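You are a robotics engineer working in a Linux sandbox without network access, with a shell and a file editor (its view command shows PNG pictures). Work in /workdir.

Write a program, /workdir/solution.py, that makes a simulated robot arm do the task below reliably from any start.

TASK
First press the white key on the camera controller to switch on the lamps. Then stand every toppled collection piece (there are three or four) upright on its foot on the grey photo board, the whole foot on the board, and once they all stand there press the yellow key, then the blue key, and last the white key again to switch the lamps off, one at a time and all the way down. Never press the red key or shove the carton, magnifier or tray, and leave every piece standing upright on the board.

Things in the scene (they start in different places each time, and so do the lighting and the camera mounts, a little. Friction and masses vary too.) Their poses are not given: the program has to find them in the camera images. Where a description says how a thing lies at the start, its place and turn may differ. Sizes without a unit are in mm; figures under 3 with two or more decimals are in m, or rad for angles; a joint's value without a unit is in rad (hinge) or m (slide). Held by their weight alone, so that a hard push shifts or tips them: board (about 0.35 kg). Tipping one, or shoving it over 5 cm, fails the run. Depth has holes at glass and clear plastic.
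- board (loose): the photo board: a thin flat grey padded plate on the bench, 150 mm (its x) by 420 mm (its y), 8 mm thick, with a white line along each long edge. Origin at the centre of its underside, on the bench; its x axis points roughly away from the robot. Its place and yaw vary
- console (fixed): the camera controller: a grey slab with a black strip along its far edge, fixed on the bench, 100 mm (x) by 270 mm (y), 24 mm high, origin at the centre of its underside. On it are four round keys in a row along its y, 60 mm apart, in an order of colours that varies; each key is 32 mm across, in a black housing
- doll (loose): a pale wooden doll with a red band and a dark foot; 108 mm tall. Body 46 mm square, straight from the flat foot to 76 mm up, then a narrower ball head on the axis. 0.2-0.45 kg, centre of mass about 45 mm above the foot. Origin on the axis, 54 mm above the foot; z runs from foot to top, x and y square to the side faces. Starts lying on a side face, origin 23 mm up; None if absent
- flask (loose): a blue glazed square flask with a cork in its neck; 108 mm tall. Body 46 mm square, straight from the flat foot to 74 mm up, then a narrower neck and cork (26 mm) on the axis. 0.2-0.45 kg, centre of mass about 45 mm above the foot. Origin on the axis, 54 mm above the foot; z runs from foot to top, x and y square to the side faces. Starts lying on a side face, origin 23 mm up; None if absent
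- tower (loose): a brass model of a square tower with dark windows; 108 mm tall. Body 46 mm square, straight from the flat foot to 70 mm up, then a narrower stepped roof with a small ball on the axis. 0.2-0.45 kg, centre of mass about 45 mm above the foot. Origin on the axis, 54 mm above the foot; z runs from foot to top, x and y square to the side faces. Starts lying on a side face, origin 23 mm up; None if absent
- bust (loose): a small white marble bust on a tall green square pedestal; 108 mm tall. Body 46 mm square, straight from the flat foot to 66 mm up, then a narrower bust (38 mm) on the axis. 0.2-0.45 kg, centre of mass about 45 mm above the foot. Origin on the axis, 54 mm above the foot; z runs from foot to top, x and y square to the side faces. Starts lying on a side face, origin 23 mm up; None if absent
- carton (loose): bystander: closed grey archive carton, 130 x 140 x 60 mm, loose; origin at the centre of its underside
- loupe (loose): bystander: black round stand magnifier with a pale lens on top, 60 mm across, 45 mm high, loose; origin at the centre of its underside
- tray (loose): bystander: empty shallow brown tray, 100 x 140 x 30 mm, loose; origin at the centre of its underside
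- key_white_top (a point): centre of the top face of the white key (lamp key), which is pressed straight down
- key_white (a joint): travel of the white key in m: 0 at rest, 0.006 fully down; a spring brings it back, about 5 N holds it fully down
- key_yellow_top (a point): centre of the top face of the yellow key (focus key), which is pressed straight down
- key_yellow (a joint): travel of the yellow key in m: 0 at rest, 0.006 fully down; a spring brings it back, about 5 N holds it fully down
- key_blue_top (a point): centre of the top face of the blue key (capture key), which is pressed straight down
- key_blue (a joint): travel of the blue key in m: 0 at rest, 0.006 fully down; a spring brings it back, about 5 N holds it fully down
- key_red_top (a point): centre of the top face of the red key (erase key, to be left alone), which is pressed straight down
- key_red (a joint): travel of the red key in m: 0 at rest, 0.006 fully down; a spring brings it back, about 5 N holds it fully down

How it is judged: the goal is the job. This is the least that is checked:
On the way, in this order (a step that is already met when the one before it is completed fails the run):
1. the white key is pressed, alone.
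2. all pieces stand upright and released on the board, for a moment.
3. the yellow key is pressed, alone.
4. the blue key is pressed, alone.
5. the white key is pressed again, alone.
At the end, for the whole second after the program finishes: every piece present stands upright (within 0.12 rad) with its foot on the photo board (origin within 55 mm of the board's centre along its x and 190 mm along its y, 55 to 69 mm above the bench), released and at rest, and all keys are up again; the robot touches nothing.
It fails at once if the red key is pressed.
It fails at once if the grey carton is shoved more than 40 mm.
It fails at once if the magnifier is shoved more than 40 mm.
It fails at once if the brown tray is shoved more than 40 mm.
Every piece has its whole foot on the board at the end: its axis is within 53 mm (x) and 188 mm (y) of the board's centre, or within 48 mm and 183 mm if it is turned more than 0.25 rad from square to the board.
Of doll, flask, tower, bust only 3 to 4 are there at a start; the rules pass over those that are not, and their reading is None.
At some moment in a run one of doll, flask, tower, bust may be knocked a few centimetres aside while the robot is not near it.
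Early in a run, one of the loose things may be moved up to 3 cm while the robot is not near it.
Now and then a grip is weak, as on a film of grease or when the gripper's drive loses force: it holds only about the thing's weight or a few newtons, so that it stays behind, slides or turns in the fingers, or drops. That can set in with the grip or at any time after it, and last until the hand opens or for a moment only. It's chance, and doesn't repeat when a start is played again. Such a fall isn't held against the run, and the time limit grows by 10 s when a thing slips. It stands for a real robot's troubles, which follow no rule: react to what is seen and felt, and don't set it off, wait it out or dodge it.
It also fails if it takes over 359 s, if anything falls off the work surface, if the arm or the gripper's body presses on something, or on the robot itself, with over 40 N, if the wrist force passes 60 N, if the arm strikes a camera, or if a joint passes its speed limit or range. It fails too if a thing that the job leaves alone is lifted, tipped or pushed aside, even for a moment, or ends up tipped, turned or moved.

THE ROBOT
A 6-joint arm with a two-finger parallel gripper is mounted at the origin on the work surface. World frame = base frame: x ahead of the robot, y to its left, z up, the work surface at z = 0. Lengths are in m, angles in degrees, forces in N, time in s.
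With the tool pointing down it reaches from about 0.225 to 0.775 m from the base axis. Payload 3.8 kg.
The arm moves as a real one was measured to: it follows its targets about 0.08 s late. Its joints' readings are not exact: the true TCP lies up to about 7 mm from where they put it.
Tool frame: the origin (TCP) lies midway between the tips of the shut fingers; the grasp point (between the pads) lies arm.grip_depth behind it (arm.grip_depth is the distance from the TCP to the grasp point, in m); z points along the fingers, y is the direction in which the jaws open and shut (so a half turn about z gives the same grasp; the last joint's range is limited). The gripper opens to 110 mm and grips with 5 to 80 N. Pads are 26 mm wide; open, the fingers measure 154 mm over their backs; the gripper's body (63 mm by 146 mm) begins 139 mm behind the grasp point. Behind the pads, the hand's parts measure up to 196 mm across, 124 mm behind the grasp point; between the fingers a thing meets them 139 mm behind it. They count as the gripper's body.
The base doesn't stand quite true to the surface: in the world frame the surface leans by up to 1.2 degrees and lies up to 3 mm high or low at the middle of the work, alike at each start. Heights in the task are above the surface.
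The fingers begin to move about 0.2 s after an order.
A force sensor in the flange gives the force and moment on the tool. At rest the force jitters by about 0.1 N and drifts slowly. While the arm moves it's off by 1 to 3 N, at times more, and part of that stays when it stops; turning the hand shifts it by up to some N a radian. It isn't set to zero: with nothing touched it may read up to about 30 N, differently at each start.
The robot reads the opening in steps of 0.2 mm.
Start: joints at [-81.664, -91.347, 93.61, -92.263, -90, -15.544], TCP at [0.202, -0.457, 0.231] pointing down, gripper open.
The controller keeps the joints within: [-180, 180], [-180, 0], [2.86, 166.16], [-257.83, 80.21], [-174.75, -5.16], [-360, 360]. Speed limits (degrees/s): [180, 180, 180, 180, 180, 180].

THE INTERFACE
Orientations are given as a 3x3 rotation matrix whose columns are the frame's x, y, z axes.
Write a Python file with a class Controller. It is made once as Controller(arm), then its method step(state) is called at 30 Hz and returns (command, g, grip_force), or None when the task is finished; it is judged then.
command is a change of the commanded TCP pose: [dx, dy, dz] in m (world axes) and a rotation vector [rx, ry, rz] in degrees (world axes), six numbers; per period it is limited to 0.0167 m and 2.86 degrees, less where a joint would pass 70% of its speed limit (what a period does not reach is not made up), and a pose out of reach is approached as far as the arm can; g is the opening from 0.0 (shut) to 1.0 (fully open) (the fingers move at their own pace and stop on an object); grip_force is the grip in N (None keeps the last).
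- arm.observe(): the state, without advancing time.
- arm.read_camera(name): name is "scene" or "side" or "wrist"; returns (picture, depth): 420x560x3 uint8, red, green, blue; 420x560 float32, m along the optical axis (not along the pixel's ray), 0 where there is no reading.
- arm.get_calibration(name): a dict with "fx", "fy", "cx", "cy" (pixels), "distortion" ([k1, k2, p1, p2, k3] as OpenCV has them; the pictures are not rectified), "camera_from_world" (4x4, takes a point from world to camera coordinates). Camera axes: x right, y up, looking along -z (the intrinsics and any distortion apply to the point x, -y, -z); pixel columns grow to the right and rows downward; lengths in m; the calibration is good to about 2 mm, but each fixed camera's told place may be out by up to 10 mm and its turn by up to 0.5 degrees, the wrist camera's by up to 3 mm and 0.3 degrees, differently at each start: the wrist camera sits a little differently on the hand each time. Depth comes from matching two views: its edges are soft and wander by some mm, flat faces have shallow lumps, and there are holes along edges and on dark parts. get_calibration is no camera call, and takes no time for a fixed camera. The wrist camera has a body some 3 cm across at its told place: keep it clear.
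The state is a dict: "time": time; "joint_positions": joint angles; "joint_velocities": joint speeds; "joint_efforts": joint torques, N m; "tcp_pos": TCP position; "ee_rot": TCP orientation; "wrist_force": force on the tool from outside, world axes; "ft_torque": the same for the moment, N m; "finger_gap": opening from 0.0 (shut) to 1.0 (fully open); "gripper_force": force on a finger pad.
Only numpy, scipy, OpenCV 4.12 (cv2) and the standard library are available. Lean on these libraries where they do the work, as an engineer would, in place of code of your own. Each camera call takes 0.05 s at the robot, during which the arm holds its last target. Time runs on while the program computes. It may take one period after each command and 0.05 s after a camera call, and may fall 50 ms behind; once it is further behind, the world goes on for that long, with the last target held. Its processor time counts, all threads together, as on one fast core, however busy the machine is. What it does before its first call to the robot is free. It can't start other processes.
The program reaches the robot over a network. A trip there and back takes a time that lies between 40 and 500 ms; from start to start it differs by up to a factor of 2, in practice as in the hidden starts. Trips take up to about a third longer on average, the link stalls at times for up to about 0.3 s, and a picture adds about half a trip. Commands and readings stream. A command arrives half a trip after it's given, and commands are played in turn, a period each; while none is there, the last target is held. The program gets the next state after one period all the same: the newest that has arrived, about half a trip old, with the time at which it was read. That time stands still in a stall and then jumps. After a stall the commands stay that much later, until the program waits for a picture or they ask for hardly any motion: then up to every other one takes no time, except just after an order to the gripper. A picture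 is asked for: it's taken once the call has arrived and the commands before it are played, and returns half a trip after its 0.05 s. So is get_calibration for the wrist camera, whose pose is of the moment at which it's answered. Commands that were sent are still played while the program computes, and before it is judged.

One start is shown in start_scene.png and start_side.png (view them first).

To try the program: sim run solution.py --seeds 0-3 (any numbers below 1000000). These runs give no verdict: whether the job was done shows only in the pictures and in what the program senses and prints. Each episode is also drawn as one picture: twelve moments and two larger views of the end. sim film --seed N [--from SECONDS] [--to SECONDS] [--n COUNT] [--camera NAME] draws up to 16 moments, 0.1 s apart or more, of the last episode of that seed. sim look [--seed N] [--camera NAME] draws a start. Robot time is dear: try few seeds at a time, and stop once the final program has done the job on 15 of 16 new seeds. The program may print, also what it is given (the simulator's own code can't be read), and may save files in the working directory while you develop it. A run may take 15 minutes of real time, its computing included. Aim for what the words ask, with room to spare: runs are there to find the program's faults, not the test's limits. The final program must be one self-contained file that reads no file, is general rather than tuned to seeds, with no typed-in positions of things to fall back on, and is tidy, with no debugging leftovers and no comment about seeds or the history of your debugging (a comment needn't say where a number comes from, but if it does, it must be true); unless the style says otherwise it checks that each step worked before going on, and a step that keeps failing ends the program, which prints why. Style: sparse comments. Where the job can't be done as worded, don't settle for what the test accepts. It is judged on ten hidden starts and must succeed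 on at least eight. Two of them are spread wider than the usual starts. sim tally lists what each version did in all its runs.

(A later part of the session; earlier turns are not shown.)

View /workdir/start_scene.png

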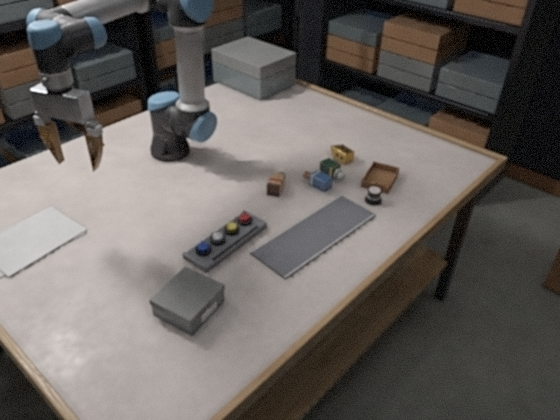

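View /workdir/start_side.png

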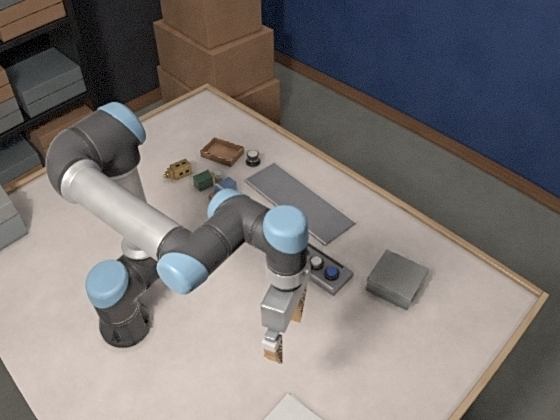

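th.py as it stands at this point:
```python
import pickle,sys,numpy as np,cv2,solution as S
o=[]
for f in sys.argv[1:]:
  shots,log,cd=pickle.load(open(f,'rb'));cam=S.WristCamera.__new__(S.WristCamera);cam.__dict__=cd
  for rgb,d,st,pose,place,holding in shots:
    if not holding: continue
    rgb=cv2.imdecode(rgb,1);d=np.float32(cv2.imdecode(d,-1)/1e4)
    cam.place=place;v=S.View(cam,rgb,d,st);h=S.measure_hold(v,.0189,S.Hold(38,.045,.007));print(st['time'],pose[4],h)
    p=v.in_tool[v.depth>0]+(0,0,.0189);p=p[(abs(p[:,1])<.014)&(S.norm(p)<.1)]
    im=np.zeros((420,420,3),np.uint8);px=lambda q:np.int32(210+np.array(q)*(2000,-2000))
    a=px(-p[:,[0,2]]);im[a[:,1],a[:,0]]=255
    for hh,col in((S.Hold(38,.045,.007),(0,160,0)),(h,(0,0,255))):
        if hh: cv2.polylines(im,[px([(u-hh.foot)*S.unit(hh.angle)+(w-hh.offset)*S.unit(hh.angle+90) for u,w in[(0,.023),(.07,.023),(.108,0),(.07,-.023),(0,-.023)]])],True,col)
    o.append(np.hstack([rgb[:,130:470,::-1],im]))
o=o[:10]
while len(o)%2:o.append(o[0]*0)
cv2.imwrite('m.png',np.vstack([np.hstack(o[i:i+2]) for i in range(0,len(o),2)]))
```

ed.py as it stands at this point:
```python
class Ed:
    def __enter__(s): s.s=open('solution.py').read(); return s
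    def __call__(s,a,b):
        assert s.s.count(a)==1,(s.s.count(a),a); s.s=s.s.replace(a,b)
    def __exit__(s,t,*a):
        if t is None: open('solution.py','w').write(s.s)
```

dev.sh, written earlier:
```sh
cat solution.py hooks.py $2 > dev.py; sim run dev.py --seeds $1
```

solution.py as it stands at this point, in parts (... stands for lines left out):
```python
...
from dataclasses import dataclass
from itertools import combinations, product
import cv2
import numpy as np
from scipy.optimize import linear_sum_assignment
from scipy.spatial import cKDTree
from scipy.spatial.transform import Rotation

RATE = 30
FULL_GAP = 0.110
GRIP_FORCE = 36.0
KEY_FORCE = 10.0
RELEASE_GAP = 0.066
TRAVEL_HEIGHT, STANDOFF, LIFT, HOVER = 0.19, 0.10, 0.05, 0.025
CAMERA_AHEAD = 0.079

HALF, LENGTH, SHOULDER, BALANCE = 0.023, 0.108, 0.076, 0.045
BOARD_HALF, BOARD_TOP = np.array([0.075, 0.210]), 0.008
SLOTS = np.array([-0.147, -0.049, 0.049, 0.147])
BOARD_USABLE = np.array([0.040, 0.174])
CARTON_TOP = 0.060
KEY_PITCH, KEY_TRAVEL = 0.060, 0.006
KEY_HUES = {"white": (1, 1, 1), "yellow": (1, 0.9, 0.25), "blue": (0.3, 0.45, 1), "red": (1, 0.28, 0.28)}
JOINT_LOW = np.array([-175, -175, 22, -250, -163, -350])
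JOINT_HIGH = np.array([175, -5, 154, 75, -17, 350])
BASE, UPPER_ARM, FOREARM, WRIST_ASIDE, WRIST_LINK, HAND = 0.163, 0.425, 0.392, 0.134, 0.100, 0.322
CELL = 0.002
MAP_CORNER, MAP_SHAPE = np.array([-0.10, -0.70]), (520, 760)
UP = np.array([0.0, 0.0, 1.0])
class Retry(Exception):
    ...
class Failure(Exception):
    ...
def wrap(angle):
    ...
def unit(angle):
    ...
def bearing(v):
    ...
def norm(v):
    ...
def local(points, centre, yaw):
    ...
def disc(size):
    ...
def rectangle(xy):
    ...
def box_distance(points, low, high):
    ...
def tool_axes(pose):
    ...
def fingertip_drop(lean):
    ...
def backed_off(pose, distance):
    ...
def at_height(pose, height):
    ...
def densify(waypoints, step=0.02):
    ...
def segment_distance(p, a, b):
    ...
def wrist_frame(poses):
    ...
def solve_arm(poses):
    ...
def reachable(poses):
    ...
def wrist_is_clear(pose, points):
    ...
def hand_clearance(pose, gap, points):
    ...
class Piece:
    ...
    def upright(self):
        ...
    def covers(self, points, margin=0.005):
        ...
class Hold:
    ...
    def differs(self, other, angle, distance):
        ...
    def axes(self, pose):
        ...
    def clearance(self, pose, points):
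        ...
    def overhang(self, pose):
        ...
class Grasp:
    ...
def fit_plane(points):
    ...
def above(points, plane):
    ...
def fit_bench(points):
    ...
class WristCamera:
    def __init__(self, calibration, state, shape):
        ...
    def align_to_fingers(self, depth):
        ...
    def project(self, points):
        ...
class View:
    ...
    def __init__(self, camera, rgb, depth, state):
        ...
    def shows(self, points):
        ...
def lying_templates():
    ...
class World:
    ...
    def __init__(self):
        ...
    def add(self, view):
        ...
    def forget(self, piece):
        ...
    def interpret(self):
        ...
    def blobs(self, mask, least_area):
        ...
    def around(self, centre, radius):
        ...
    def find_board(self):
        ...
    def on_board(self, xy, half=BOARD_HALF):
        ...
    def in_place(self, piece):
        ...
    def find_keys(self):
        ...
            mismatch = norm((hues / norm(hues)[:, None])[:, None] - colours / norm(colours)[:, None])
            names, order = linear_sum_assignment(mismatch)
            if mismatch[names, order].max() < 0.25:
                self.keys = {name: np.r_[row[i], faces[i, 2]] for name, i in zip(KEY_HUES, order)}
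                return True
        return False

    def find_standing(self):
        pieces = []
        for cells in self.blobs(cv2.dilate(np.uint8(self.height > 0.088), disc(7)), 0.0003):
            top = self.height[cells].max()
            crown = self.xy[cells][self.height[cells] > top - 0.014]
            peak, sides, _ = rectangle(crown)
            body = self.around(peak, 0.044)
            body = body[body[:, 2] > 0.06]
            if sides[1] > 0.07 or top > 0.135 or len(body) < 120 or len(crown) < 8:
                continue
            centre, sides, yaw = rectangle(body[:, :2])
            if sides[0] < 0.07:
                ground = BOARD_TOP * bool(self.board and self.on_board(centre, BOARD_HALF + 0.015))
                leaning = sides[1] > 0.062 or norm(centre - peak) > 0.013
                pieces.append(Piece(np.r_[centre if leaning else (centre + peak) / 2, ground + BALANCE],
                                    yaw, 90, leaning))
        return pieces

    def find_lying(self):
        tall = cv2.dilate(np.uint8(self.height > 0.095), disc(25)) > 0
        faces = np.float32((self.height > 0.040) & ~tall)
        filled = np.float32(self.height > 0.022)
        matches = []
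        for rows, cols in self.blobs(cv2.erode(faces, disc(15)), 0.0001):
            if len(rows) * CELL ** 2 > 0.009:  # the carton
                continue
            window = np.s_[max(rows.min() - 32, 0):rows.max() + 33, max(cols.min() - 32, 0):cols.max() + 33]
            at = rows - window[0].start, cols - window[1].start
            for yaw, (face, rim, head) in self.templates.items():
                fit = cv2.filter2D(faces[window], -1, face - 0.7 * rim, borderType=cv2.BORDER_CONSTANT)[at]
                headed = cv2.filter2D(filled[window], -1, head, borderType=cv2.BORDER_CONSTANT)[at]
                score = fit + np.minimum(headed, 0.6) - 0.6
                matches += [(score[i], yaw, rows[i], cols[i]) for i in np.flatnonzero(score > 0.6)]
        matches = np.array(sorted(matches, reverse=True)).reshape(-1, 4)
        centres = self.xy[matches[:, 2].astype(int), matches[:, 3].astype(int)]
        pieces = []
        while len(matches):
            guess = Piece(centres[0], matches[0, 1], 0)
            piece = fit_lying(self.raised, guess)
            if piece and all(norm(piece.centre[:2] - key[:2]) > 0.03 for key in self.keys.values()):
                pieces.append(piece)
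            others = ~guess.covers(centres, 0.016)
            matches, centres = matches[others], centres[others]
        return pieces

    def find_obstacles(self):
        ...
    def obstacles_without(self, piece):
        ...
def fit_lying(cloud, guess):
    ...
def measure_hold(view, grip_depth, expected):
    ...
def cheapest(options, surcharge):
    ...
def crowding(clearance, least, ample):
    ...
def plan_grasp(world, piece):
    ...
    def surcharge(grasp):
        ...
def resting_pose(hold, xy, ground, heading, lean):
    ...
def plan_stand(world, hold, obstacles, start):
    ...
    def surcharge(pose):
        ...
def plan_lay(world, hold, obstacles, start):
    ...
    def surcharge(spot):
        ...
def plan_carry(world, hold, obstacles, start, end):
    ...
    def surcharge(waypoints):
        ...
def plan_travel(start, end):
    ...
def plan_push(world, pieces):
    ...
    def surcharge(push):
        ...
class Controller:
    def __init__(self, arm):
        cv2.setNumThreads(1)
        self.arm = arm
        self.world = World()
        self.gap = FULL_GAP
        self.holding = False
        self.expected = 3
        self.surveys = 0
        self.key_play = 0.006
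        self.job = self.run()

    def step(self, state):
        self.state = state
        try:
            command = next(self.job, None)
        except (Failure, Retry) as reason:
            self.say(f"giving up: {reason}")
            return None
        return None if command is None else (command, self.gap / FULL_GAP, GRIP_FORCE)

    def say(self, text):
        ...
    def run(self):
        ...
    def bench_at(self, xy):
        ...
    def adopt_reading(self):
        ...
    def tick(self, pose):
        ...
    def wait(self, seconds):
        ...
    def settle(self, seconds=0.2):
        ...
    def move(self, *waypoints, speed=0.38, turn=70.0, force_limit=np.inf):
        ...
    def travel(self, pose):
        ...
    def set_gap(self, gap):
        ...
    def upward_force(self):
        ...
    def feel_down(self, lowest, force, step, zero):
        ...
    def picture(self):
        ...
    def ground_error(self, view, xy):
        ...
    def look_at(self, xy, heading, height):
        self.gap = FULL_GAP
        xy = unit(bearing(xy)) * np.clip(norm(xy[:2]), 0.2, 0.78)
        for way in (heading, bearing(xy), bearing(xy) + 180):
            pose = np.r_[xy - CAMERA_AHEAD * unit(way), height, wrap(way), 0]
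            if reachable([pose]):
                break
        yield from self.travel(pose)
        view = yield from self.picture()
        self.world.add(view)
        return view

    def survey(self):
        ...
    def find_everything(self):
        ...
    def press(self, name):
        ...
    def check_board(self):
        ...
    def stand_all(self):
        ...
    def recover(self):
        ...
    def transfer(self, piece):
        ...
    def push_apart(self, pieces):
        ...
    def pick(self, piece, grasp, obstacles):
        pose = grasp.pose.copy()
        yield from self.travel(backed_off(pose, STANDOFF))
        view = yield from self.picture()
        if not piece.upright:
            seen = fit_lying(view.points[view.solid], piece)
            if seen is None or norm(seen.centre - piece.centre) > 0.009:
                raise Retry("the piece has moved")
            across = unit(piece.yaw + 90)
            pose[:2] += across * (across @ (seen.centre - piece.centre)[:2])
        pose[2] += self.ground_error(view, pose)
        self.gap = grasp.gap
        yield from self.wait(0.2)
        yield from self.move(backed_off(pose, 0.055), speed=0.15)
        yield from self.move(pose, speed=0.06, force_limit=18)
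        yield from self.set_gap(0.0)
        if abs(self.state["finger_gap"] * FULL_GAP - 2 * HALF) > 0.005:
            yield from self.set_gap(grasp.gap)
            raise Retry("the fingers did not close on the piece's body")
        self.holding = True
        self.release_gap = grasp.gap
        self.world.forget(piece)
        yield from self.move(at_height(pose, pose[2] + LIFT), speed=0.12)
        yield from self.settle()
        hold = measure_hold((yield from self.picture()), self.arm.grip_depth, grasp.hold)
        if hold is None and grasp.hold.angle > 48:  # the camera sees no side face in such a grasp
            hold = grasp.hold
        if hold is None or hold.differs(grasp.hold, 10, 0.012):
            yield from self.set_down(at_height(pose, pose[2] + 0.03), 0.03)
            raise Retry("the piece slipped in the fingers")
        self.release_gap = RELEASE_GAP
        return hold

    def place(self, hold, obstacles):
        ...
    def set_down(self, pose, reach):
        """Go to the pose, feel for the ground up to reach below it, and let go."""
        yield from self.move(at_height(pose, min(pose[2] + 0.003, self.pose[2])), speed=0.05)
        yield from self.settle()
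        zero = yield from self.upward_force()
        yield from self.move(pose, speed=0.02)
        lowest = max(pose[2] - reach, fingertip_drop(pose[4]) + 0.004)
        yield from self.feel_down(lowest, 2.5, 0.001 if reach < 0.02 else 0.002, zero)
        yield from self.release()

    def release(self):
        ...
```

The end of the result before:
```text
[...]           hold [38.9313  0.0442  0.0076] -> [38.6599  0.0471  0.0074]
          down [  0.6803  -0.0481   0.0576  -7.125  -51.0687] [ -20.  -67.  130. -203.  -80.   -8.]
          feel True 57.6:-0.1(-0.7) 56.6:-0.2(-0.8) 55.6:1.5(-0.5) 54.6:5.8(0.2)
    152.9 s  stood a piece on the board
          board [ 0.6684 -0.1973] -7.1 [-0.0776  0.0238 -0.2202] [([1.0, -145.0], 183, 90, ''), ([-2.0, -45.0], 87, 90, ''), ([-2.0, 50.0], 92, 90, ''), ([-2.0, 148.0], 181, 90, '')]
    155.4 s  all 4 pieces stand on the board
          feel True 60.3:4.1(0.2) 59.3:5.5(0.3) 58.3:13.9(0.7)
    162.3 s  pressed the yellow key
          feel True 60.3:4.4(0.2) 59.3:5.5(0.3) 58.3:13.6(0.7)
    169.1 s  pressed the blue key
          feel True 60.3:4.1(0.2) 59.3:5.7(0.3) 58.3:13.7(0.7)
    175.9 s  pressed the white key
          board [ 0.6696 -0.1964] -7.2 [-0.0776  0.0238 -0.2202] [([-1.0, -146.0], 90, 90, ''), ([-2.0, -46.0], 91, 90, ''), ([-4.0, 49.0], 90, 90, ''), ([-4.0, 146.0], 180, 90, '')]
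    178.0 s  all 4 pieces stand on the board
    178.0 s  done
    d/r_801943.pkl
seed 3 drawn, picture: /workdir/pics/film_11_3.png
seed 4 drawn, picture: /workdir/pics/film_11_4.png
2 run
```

```bash
cd /workdir; sim film --seed 3 --from 45 --to 51 --n 12; python3 th.py d/r_801943.pkl; python3 - <<'E'
import pickle,numpy as np
np.set_printoptions(precision=2,suppress=True,linewidth=170)
sh,log,_=pickle.load(open('d/r_801943.pkl','rb'))
for st,pose,tcp,gap,h in log[::3]:
    if h and st['time']>50 and st['time']<64: print(st['time'],pose[2].round(3),round(st['finger_gap']*110,1),round(st['gripper_force'],1),st['wrist_force'])
E
```

View /workdir/m.png

```text
picture: /workdir/pics/part_0_3.png
40.4417 38.45373026890219 Hold(angle=np.float64(38.49255680682809), foot=np.float64(0.044500166428250595), offset=np.float64(0.007284373510511668))
43.925 -51.5044322355828 Hold(angle=np.float64(38.120129456381804), foot=np.float64(0.04529628240350591), offset=np.float64(0.007095433321074339))
60.1417 -50.0 Hold(angle=np.float64(39.34836098547213), foot=np.float64(0.07420032037185019), offset=np.float64(0.00254728289194597))
79.125 -50.0 Hold(angle=np.float64(38.840217946135716), foot=np.float64(0.04325357364518309), offset=np.float64(0.001861884805705559))
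82.0 -51.16579340636025 Hold(angle=np.float64(38.570357742141496), foot=np.float64(0.04078394017741352), offset=np.float64(0.0018824595838861057))
98.7 37.590415607302475 Hold(angle=np.float64(35.9946051536672), foot=np.float64(0.04635353931253632), offset=np.float64(0.007640001647460417))
102.3 -54.00736819447459 Hold(angle=np.float64(36.058489392600094), foot=np.float64(0.04854924012821715), offset=np.float64(0.00737425742625826))
121.4 38.56781619156124 Hold(angle=np.float64(39.20490409301131), foot=np.float64(0.04504136867054149), offset=np.float64(0.007456803586690597))
125.1917 -50.7907842224444 Hold(angle=np.float64(39.296644101287875), foot=np.float64(0.048677128135869), offset=np.float64(0.007237064230681))
143.5167 38.43332430716705 Hold(angle=np.float64(38.930249071664626), foot=np.float64(0.044233110186231335), offset=np.float64(0.007592845655881928))
147.55 -51.06869558728352 Hold(angle=np.float64(38.65438598536209), foot=np.float64(0.047094167685980834), offset=np.float64(0.007397942690743058))
58.6083 0.054 44.2 36.0 [-7.84  2.82 -2.65]
58.7083 0.057 44.2 36.0 [-7.82  2.87 -2.35]
58.8 0.064 44.2 36.0 [-7.99  2.68 -2.36]
58.9 0.076 44.2 36.0 [-8.17  2.68 -5.43]
59.0 0.088 51.1 0.0 [-8.51  2.81 -3.48]
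59.1 0.098 64.2 0.0 [-7.7   3.19 -2.84]
59.1833 0.103 65.6 0.0 [-8.62  3.28 -3.37]
59.3 0.104 43.8 35.9 [-9.69  3.34 -8.14]
59.4 0.104 43.8 35.9 [-9.25  3.34 -6.5 ]
59.5 0.104 43.8 35.9 [-8.25  3.31 -6.25]
59.8 0.104 43.8 35.9 [-8.14  3.   -7.06]
60.225 0.103 43.8 35.9 [-8.11  2.8  -7.06]
60.3167 0.101 43.8 35.9 [-7.97  3.11 -7.15]
60.425 0.096 43.8 35.9 [-8.25  3.21 -6.88]
60.525 0.091 43.8 35.9 [-8.51  2.94 -6.13]
60.625 0.088 43.8 35.9 [-8.68  2.99 -6.53]
60.7167 0.087 43.8 35.9 [-8.55  3.28 -6.29]
60.825 0.087 43.8 35.9 [-8.3   3.47 -6.88]
60.9167 0.087 43.8 35.9 [-7.97  2.59 -7.36]
61.0167 0.087 43.8 35.9 [-8.48  2.81 -6.77]
61.3 0.087 43.8 35.9 [-8.29  2.83 -6.72]
61.425 0.086 43.8 35.9 [-8.4   2.63 -6.77]
61.5167 0.084 43.8 35.9 [-8.27  2.79 -6.48]
61.6167 0.084 43.8 35.9 [-8.26  2.83 -6.41]
61.7083 0.084 43.8 35.9 [-7.76  2.69 -5.87]
62.025 0.084 43.8 35.9 [-9.57  3.2  -1.98]
```

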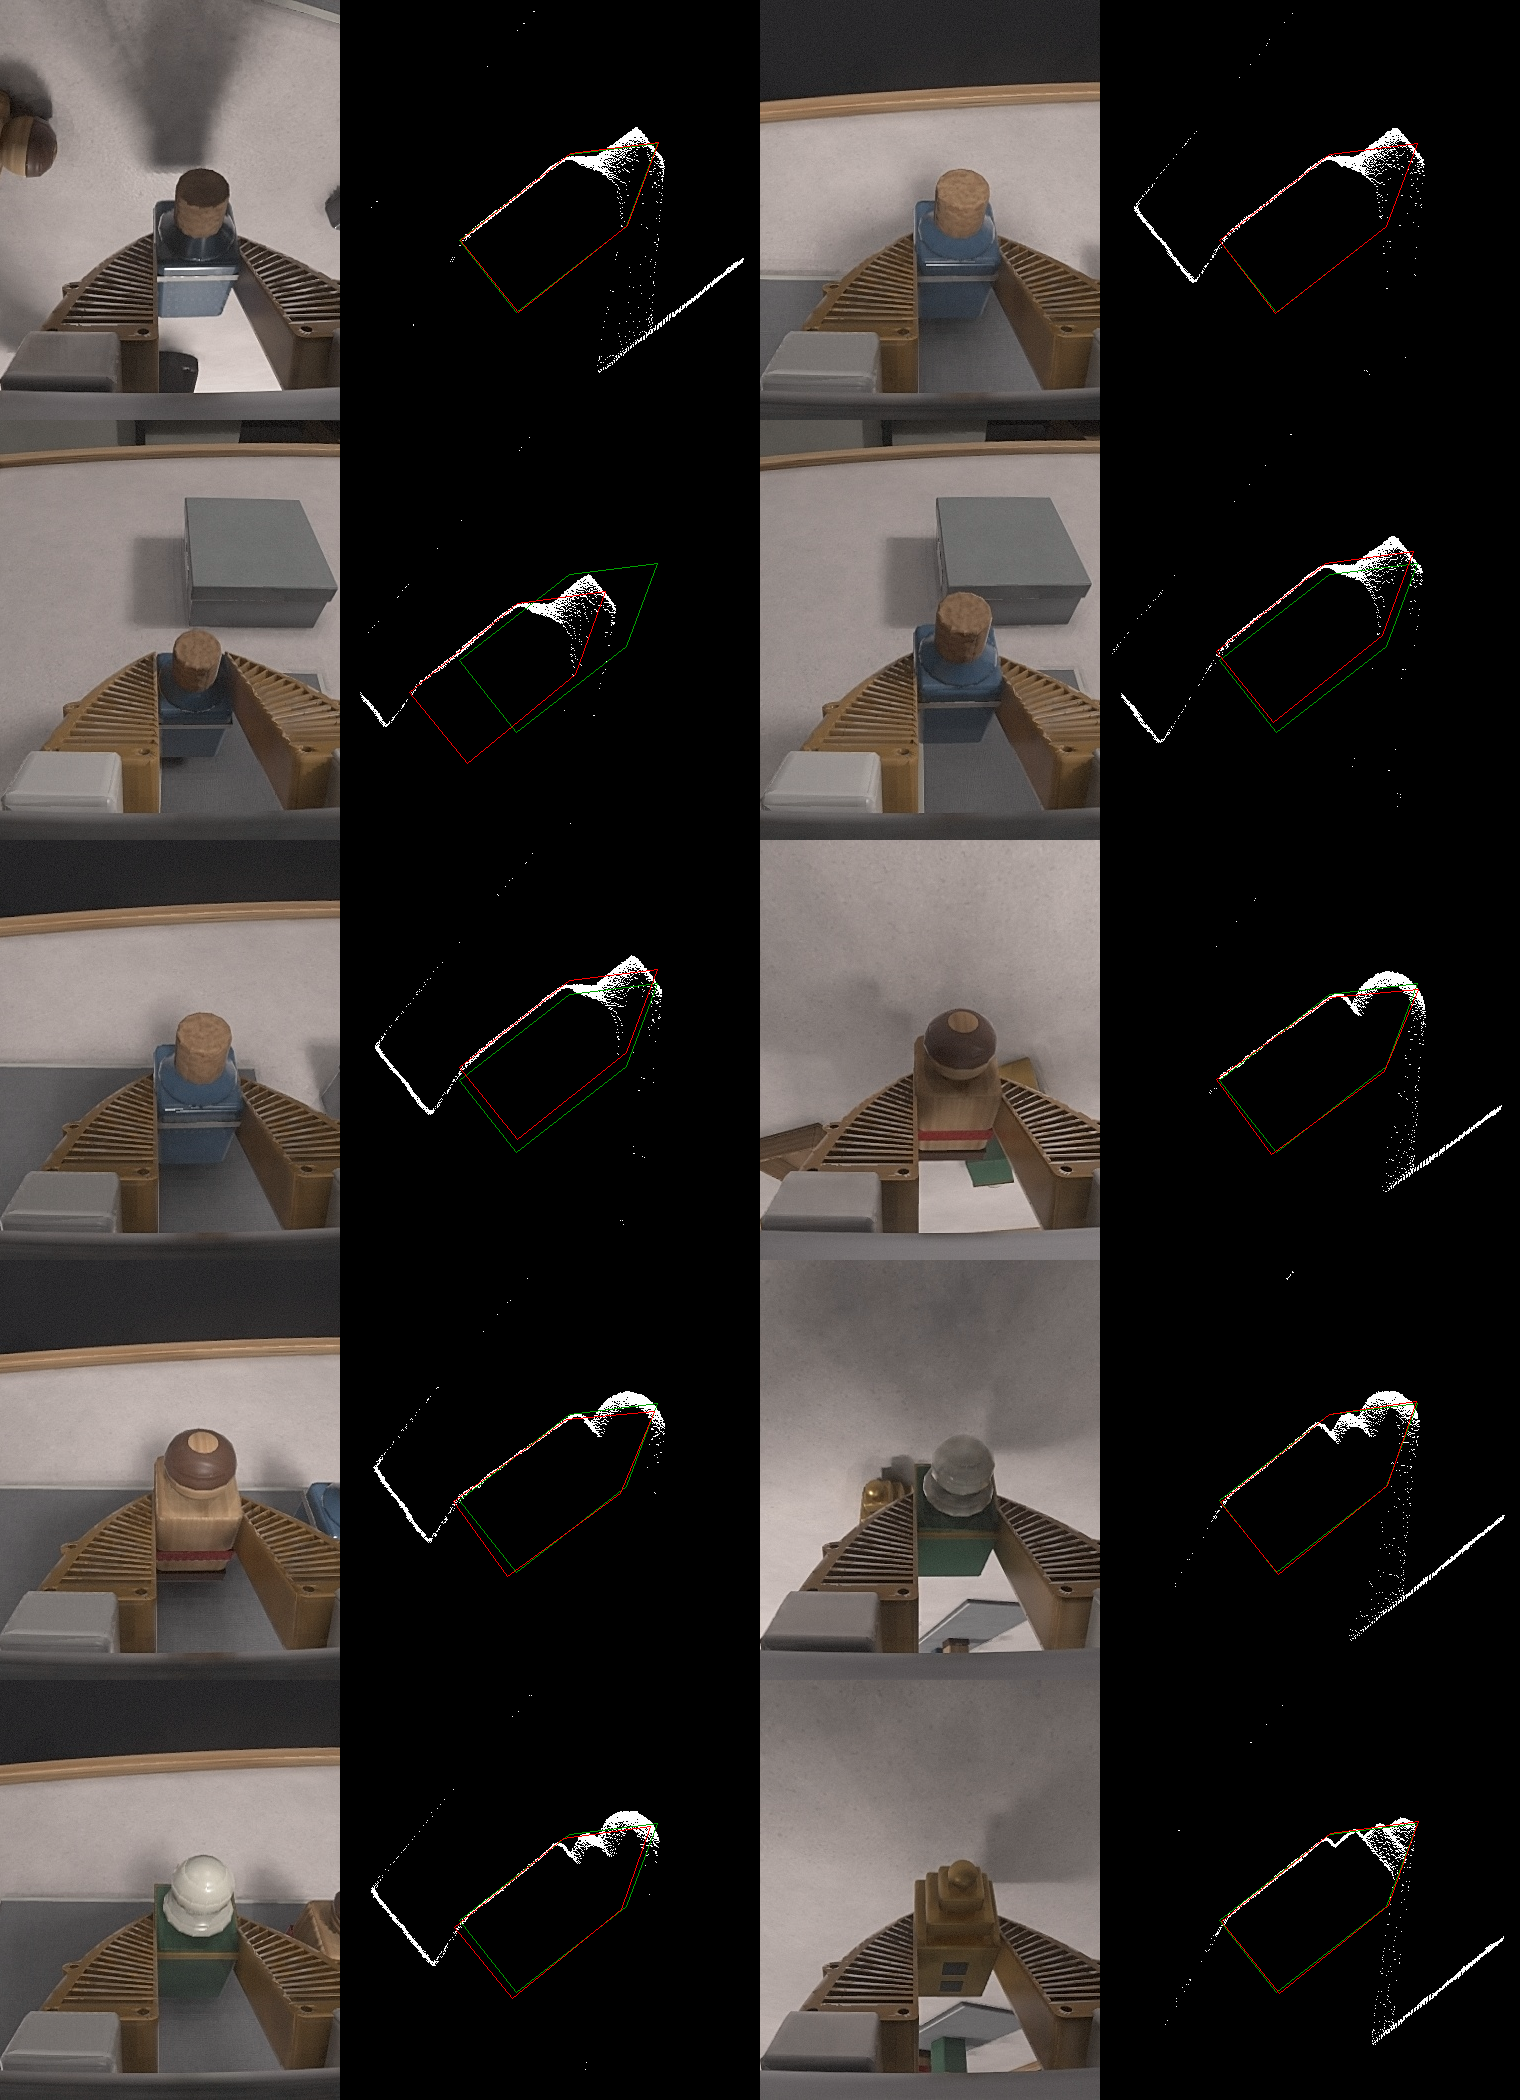

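```bash
cd /workdir; python3 - <<'E'
from ed import Ed
with Ed() as rep:
    rep("GRIP_FORCE = 36.0\n","FIRM_GRIP, LIGHT_GRIP = 36.0, 15.0\n")
    rep("self.gap / FULL_GAP, GRIP_FORCE)","self.gap / FULL_GAP, self.grip)")
    rep("        self.gap = FULL_GAP\n        self.holding","        self.gap = self.release_gap = FULL_GAP\n        self.grip = FIRM_GRIP\n        self.holding")
    rep("""            yield from self.set_down(at_height(pose, pose[2] + 0.03), 0.03)
""","""            sag = hold.overhang(pose) - grasp.hold.overhang(pose) + 0.004 if hold else LIFT
            yield from self.set_down(at_height(pose, pose[2] + min(sag, LIFT)), max(sag, 0.009))
""")
    rep("""        yield from self.move(at_height(pose, min(pose[2] + 0.003, self.pose[2])), speed=0.05)
""","""        self.grip = LIGHT_GRIP  # lets the piece slide should it meet the ground early
        yield from self.move(at_height(pose, min(pose[2] + 0.003, self.pose[2])), speed=0.04, force_limit=15)
""")
    rep("""        yield from self.set_gap(0.0)
""","""        self.grip = FIRM_GRIP
        yield from self.set_gap(0.0)
""")
    rep("""        xy = unit(bearing(xy)) * np.clip(norm(xy[:2]), 0.2, 0.78)
        for way in (heading, bearing(xy), bearing(xy) + 180):
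            pose = np.r_[xy - CAMERA_AHEAD * unit(way), height, wrap(way), 0]
""","""        for scale, way in product((1, 0.95, 0.9, 0.8), (heading, bearing(xy), bearing(xy) + 180)):
            pose = np.r_[scale * xy[:2] - CAMERA_AHEAD * unit(way), height, wrap(way), 0]
""")
    rep(rep.s[rep.s.index("    def find_standing"):rep.s.index("    def find_lying")],'''    def find_standing(self):
        peaks = []
        for cells in self.blobs(cv2.dilate(np.uint8(self.height > 0.088), disc(5)), 0.0003):
            top = self.height[cells].max()
            crown = self.xy[cells][self.height[cells] > top - 0.014]
            peak, sides, _ = rectangle(crown)
            if sides[1] < 0.09 and top < 0.135 and len(crown) >= 8:
                peaks.append(peak)
        pieces = []
        for i, peak in enumerate(peaks):
            body = self.around(peak, 0.042)
            body = body[(body[:, 2] > 0.055) & (norm(body[:, None, :2] - peaks).argmin(1) == i)]
            if len(body) < 120:
                continue
            centre, sides, yaw = rectangle(body[:, :2])
            ground = BOARD_TOP * bool(self.board and self.on_board(centre, BOARD_HALF + 0.015))
            leaning = sides[1] > 0.062 or norm(centre - peak) > 0.011
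            pieces.append(Piece(np.r_[centre if leaning else (centre + peak) / 2, ground + BALANCE], yaw, 90, leaning))
        return pieces

''')
E
cat > inj2.py <<'E'

_D=Controller
class Controller(_D):
    n=0; c=0; was=False; done=(); pushed=False
    def step(s,st):
        r=super().step(st)
        if r is None: return r
        if s.holding and not s.was: s.n+=1
        s.was=s.holding
        if s.holding and s.n not in s.done and s.pose[2]>.1:
            near=min([norm(p.centre[:2]-s.pose[:2]) for p in s.world.pieces if s.world.in_place(p)]+[1])
            if (s.n==1 and s.world.on_board(s.pose,BOARD_HALF+.075)) or (s.n==3 and near<.2) or (s.n==5 and near<.155):
                s.done+=(s.n,); s.c=25; print('      INJECT drop',s.pose)
        if s.c>0:
            s.c-=1; return r[0],.55,r[2]
        return r
    def transfer(s,p):
        if not s.pushed:
            s.pushed=True; yield from s.push_apart([p]); raise Retry('forced push')
        yield from super().transfer(p)
E
sh dev.sh 5-6 inj2.py | grep -v "feel True 6[0-9.]*:[34]"
```

```text
seed 5: ran (93.91 s, 5.98 s of it while the program computed)
  peaks (forces smoothed over 0.04 s; joint_speed as a share of its limit): {'wrist_N': 13.67, 'joint_speed': 0.53}
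  printed:
     16.5 s  found the keys, the board and 4 pieces
          feel True 65.1:0.2(0.0) 64.1:1.5(0.1) 63.1:2.0(0.2) 62.1:2.6(0.2) 61.1:3.1(0.2) 60.1:3.8(0.2) 59.1:4.2(0.3) 58.1:5.0(0.3) 57.1:12.8(0.8)
     26.3 s  pressed the white key
          board [ 0.7067 -0.0773] -3.9 [-0.0764  0.0244 -0.2209] [([-143.0, 285.0], 107, 0, ''), ([-198.0, 53.0], -6, 1, ''), ([-268.0, 193.0], -96, 0, ''), ([-155.0, 431.0], 143, 0, '')]
     35.0 s  forced push; trying again
          board [ 0.7069 -0.0776] -4.1 [-0.0764  0.0244 -0.2209] [([-145.0, 284.0], 107, -1, ''), ([-267.0, 197.0], -99, -1, ''), ([-258.0, 57.0], -3, 0, ''), ([-159.0, 430.0], 143, 2, '')]
          pick [ 0.4523 -0.0004  0.0232] -6 1 [ 0.4522 -0.0004  0.0301 -5.5    37.1907] 0.076 clear 0.0220
          hold [38.     0.045  0.007] -> [37.412   0.0475  0.0073]
          INJECT drop [ 0.5661  0.032   0.105  -5.1892 17.4651]
     51.4 s  the piece slipped out of the fingers; trying again
          board [ 0.7065 -0.077 ] -3.9 [-0.0764  0.0244 -0.2209] [([-144.0, 284.0], 108, 0, ''), ([-266.0, 195.0], -103, 0, ''), ([-62.0, 120.0], 24, 1, ''), ([-157.0, 430.0], 143, 1, '')]
          pick [0.6521 0.0491 0.0311] 24 1 [ 0.652   0.0491  0.0378 24.     23.857 ] 0.076 clear 0.0367
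          hold [25.      0.045   0.0067] -> [24.705   0.0474  0.007 ]
          hold [24.705   0.0474  0.007 ] -> [24.8807  0.0474  0.0068]
          down [  0.7034  -0.1325   0.0581  86.0817 -65.295 ] [ -41.  -33.   48.  -52.  -44. -151.]
          feel True 58.1:-0.6(-0.3) 57.1:-0.3(-0.3) 56.1:-0.2(-0.3) 55.1:4.4(0.1)
     74.6 s  stood a piece on the board
          board [ 0.7077 -0.0777] -3.7 [-0.0764  0.0244 -0.2209] [([0.0, -49.0], 181, 90, ''), ([-123.0, 249.0], 106, 1, ''), ([-266.0, 199.0], -103, 0, ''), ([-157.0, 432.0], 144, 1, '')]
          pick [0.5995 0.1825 0.0231] 101 0 [  0.5995   0.1825   0.03   101.      37.9932] 0.076 clear 0.0400
          hold [38.     0.045  0.007] -> [39.0162  0.0437  0.0073]
          INJECT drop [ 0.6822  0.0709  0.105  79.3047 19.6236]
     90.4 s  the piece slipped out of the fingers; trying again
     92.3 s  giving up: no way to reach the next pose
    d/r_149239.pkl
seed 6: ran (246.2 s, 11.83 s of it while the program computed)
  peaks (forces smoothed over 0.04 s; joint_speed as a share of its limit): {'wrist_N': 15.2, 'joint_speed': 0.53}
  printed:
     16.1 s  found the keys, the board and 4 pieces
          feel True 64.8:-0.2(-0.0) 63.8:0.0(-0.0) 62.8:-0.2(-0.1) 61.8:-0.3(-0.0) 60.8:1.1(0.1) 59.8:1.8(0.1) 58.8:2.7(0.2) 57.8:3.2(0.2) 56.8:3.5(0.2) 55.8:4.2(0.3) 54.8:4.7(0.3) 53.8:11.6(0.7)
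     27.4 s  pressed the white key
          board [ 0.6591 -0.187 ] -2.0 [-0.0787  0.0248 -0.2179] [([-231.0, 632.0], -116, 0, ''), ([-77.0, 509.0], 140, 1, ''), ([-240.0, 387.0], -156, 0, ''), ([-211.0, 198.0], 165, -1, '')]
     38.0 s  forced push; trying again
          board [ 0.6597 -0.1878] -2.0 [-0.0787  0.0248 -0.2179] [([-273.0, 215.0], 166, 1, ''), ([-232.0, 633.0], -116, 0, ''), ([-241.0, 386.0], -153, 0, '')]
          pick [0.4516 0.4495 0.0229] -117 0 [   0.4516    0.4495    0.0298 -117.       37.9711] 0.076 clear 0.0400
          hold [38.     0.045  0.007] -> [36.8307  0.0422  0.0073]
          INJECT drop [  0.5804   0.0975   0.105  -63.3026  -4.5956]
     58.3 s  the piece slipped out of the fingers; trying again
          board [ 0.66   -0.1867] -2.1 [-0.0787  0.0248 -0.2179] [([-274.0, 213.0], 166, 1, ''), ([-61.0, 174.0], -55, 1, ''), ([-66.0, 562.0], 113, 1, ''), ([-242.0, 385.0], -155, -1, '')]
          pick [ 0.6065 -0.0079  0.031 ] -56 0 [  0.6065  -0.0079   0.0379 -56.      37.8341] 0.076 clear 0.0400
          hold [38.     0.045  0.007] -> [37.1399  0.043   0.007 ]
          hold [37.1399  0.043   0.007 ] -> [37.1643  0.0455  0.0068]
          down [  0.6464  -0.3334   0.0561  -2.6943 -52.8601] [ -55.  -62.  120. -187.  -51.  -38.]
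          feel True 56.1:2.1(-0.0) 55.1:6.9(0.6)
     80.8 s  stood a piece on the board
          board [ 0.6595 -0.1865] -1.9 [-0.0787  0.0248 -0.2179] [([-0.0, -144.0], 92, 90, ''), ([-272.0, 214.0], 165, 1, ''), ([-63.0, 562.0], 113, 1, ''), ([-241.0, 386.0], -157, -1, '')]
     87.0 s  the piece is no longer as it was seen; trying again
          board [ 0.6597 -0.1878] -1.8 [-0.0787  0.0248 -0.2179] [([-0.0, -143.0], 91, 90, ''), ([-272.0, 215.0], 167, 0, ''), ([-240.0, 387.0], -154, 0, ''), ([-62.0, 560.0], 107, 1, '')]
          pick [0.4351 0.2106 0.0229] -158 0 [   0.4351    0.2106    0.0299 -157.5      32.8738] 0.076 clear 0.0400
    102.5 s  the piece slipped out of the fingers; trying again
          board [ 0.6585 -0.1885] -2.5 [-0.0787  0.0248 -0.2179] [([2.0, -142.0], 89, 90, ''), ([-272.0, 216.0], 166, -1, ''), ([-72.0, 562.0], 114, 0, ''), ([-238.0, 372.0], -152, 0, '')]
          pick [0.6143 0.3757 0.023 ] 110 1 [  0.6109   0.385    0.0301 110.      37.0368] 0.063 clear 0.0082
          hold [38.     0.055  0.007] -> [38.5057  0.0548  0.0073]
          hold [38.5057  0.0548  0.0073] -> [38.2729  0.0581  0.0069]
          down [  0.6491  -0.2358   0.0688  -2.4896 -51.4943] [ -47.  -68.  127. -191.  -57.  -31.]
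          feel True 68.8:0.3(-0.7) 67.8:0.0(-0.7) 66.8:0.2(-0.7) 65.8:0.1(-0.7) 64.8:0.6(-0.7) 63.8:4.6(-0.1)
    130.0 s  stood a piece on the board
          board [ 0.6603 -0.1869] -2.2 [-0.0787  0.0248 -0.2179] [([-1.0, -144.0], 90, 90, ''), ([-3.0, -47.0], 181, 90, ''), ([-237.0, 371.0], -152, 0, ''), ([-272.0, 216.0], 166, -1, '')]
          pick [0.4407 0.1961 0.0229] -153 0 [   0.4407    0.1961    0.03   -153.       32.9509] 0.076 clear 0.0400
          hold [33.     0.045  0.007] -> [32.2643  0.0436  0.0077]
          INJECT drop [  0.6307  -0.0847   0.105  -24.6193 -44.6516]
          hold [32.2643  0.0436  0.0077] -> None
          down [  0.6555  -0.1371   0.0766  -2.9737 -57.7357] [ -37.  -63.  134. -214.  -62.  -20.]
    147.0 s  the piece slipped out of the fingers; trying again
          board [ 0.659  -0.1884] -1.9 [-0.0787  0.0248 -0.2179] [([-29.0, 51.0], 52, 90, ''), ([-0.0, -142.0], 89, 90, ''), ([-1.0, -46.0], 178, 90, ''), ([-268.0, 218.0], 158, 0, '')]
    156.5 s  the piece is no longer as it was seen; trying again
          board [ 0.6589 -0.1876] -2.4 [-0.0787  0.0248 -0.2179] [([-29.0, 49.0], 139, 90, ''), ([2.0, -143.0], 90, 90, ''), ([-2.0, -47.0], 179, 90, ''), ([-273.0, 212.0], 166, -1, '')]
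          pick [0.3949 0.0374 0.023 ] 163 -0 [  0.3948   0.0374   0.0298 163.      25.0699] 0.076 clear 0.0400
          hold [25.      0.045   0.0067] -> [25.233   0.0455  0.0074]
          hold [25.233   0.0455  0.0074] -> [24.9447  0.0459  0.0074]
          down [  0.3946   0.038    0.0321 133.      25.233 ] [   1. -102.  143. -149. -108. -135.]
          feel True 32.1:-0.1(-0.3) 31.1:-0.0(-0.3) 30.1:1.9(-0.2) 29.1:10.3(0.5)
    179.3 s  laid a piece down for a better grasp
          board [ 0.6585 -0.1876] -2.3 [-0.0787  0.0248 -0.2179] [([-29.0, 49.0], 53, 90, ''), ([1.0, -144.0], 87, 90, ''), ([-0.0, -47.0], 178, 90, '')]
    182.7 s  searching for another piece
          board [ 0.6589 -0.1881] -2.2 [-0.0787  0.0248 -0.2179] [([-30.0, 50.0], 51, 90, ''), ([1.0, -144.0], 179, 90, ''), ([-1.0, -46.0], 181, 90, ''), ([-274.0, 213.0], 135, 0, '')]
          pick [0.3938 0.036  0.0231] 133 0 [  0.3938   0.0359   0.0301 133.      37.8609] 0.076 clear 0.0400
          hold [38.     0.045  0.007] -> [37.9538  0.0446  0.0077]
          hold [37.9538  0.0446  0.0077] -> [37.9095  0.0453  0.0076]
          down [  0.6326  -0.0398   0.0559  -1.9415 -52.0462] [ -25.  -71.  138. -207.  -72.  -15.]
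          feel True 55.9:0.2(-0.5) 54.9:0.2(-0.4) 53.9:5.0(0.3)
    217.1 s  stood a piece on the board
          board [ 0.6596 -0.187 ] -2.0 [-0.0787  0.0248 -0.2179] [([-30.0, 49.0], 50, 90, ''), ([-26.0, 145.0], 180, 90, ''), ([-1.0, -146.0], 181, 90, ''), ([-3.0, -48.0], 181, 90, '')]
    219.5 s  all 4 pieces stand on the board
    227.3 s  pressed the yellow key
    235.0 s  pressed the blue key
    242.3 s  pressed the white key
          board [ 0.6591 -0.1879] -1.9 [-0.0787  0.0248 -0.2179] [([-30.0, 49.0], 54, 90, ''), ([-26.0, 146.0], 179, 90, ''), ([-1.0, -144.0], 177, 90, ''), ([-2.0, -47.0], 2, 90, '')]
    244.5 s  all 4 pieces stand on the board
    244.5 s  done
    d/r_346297.pkl
seed 5 drawn, picture: /workdir/pics/film_13_5.png
seed 6 drawn, picture: /workdir/pics/film_13_6.png
2 run
```

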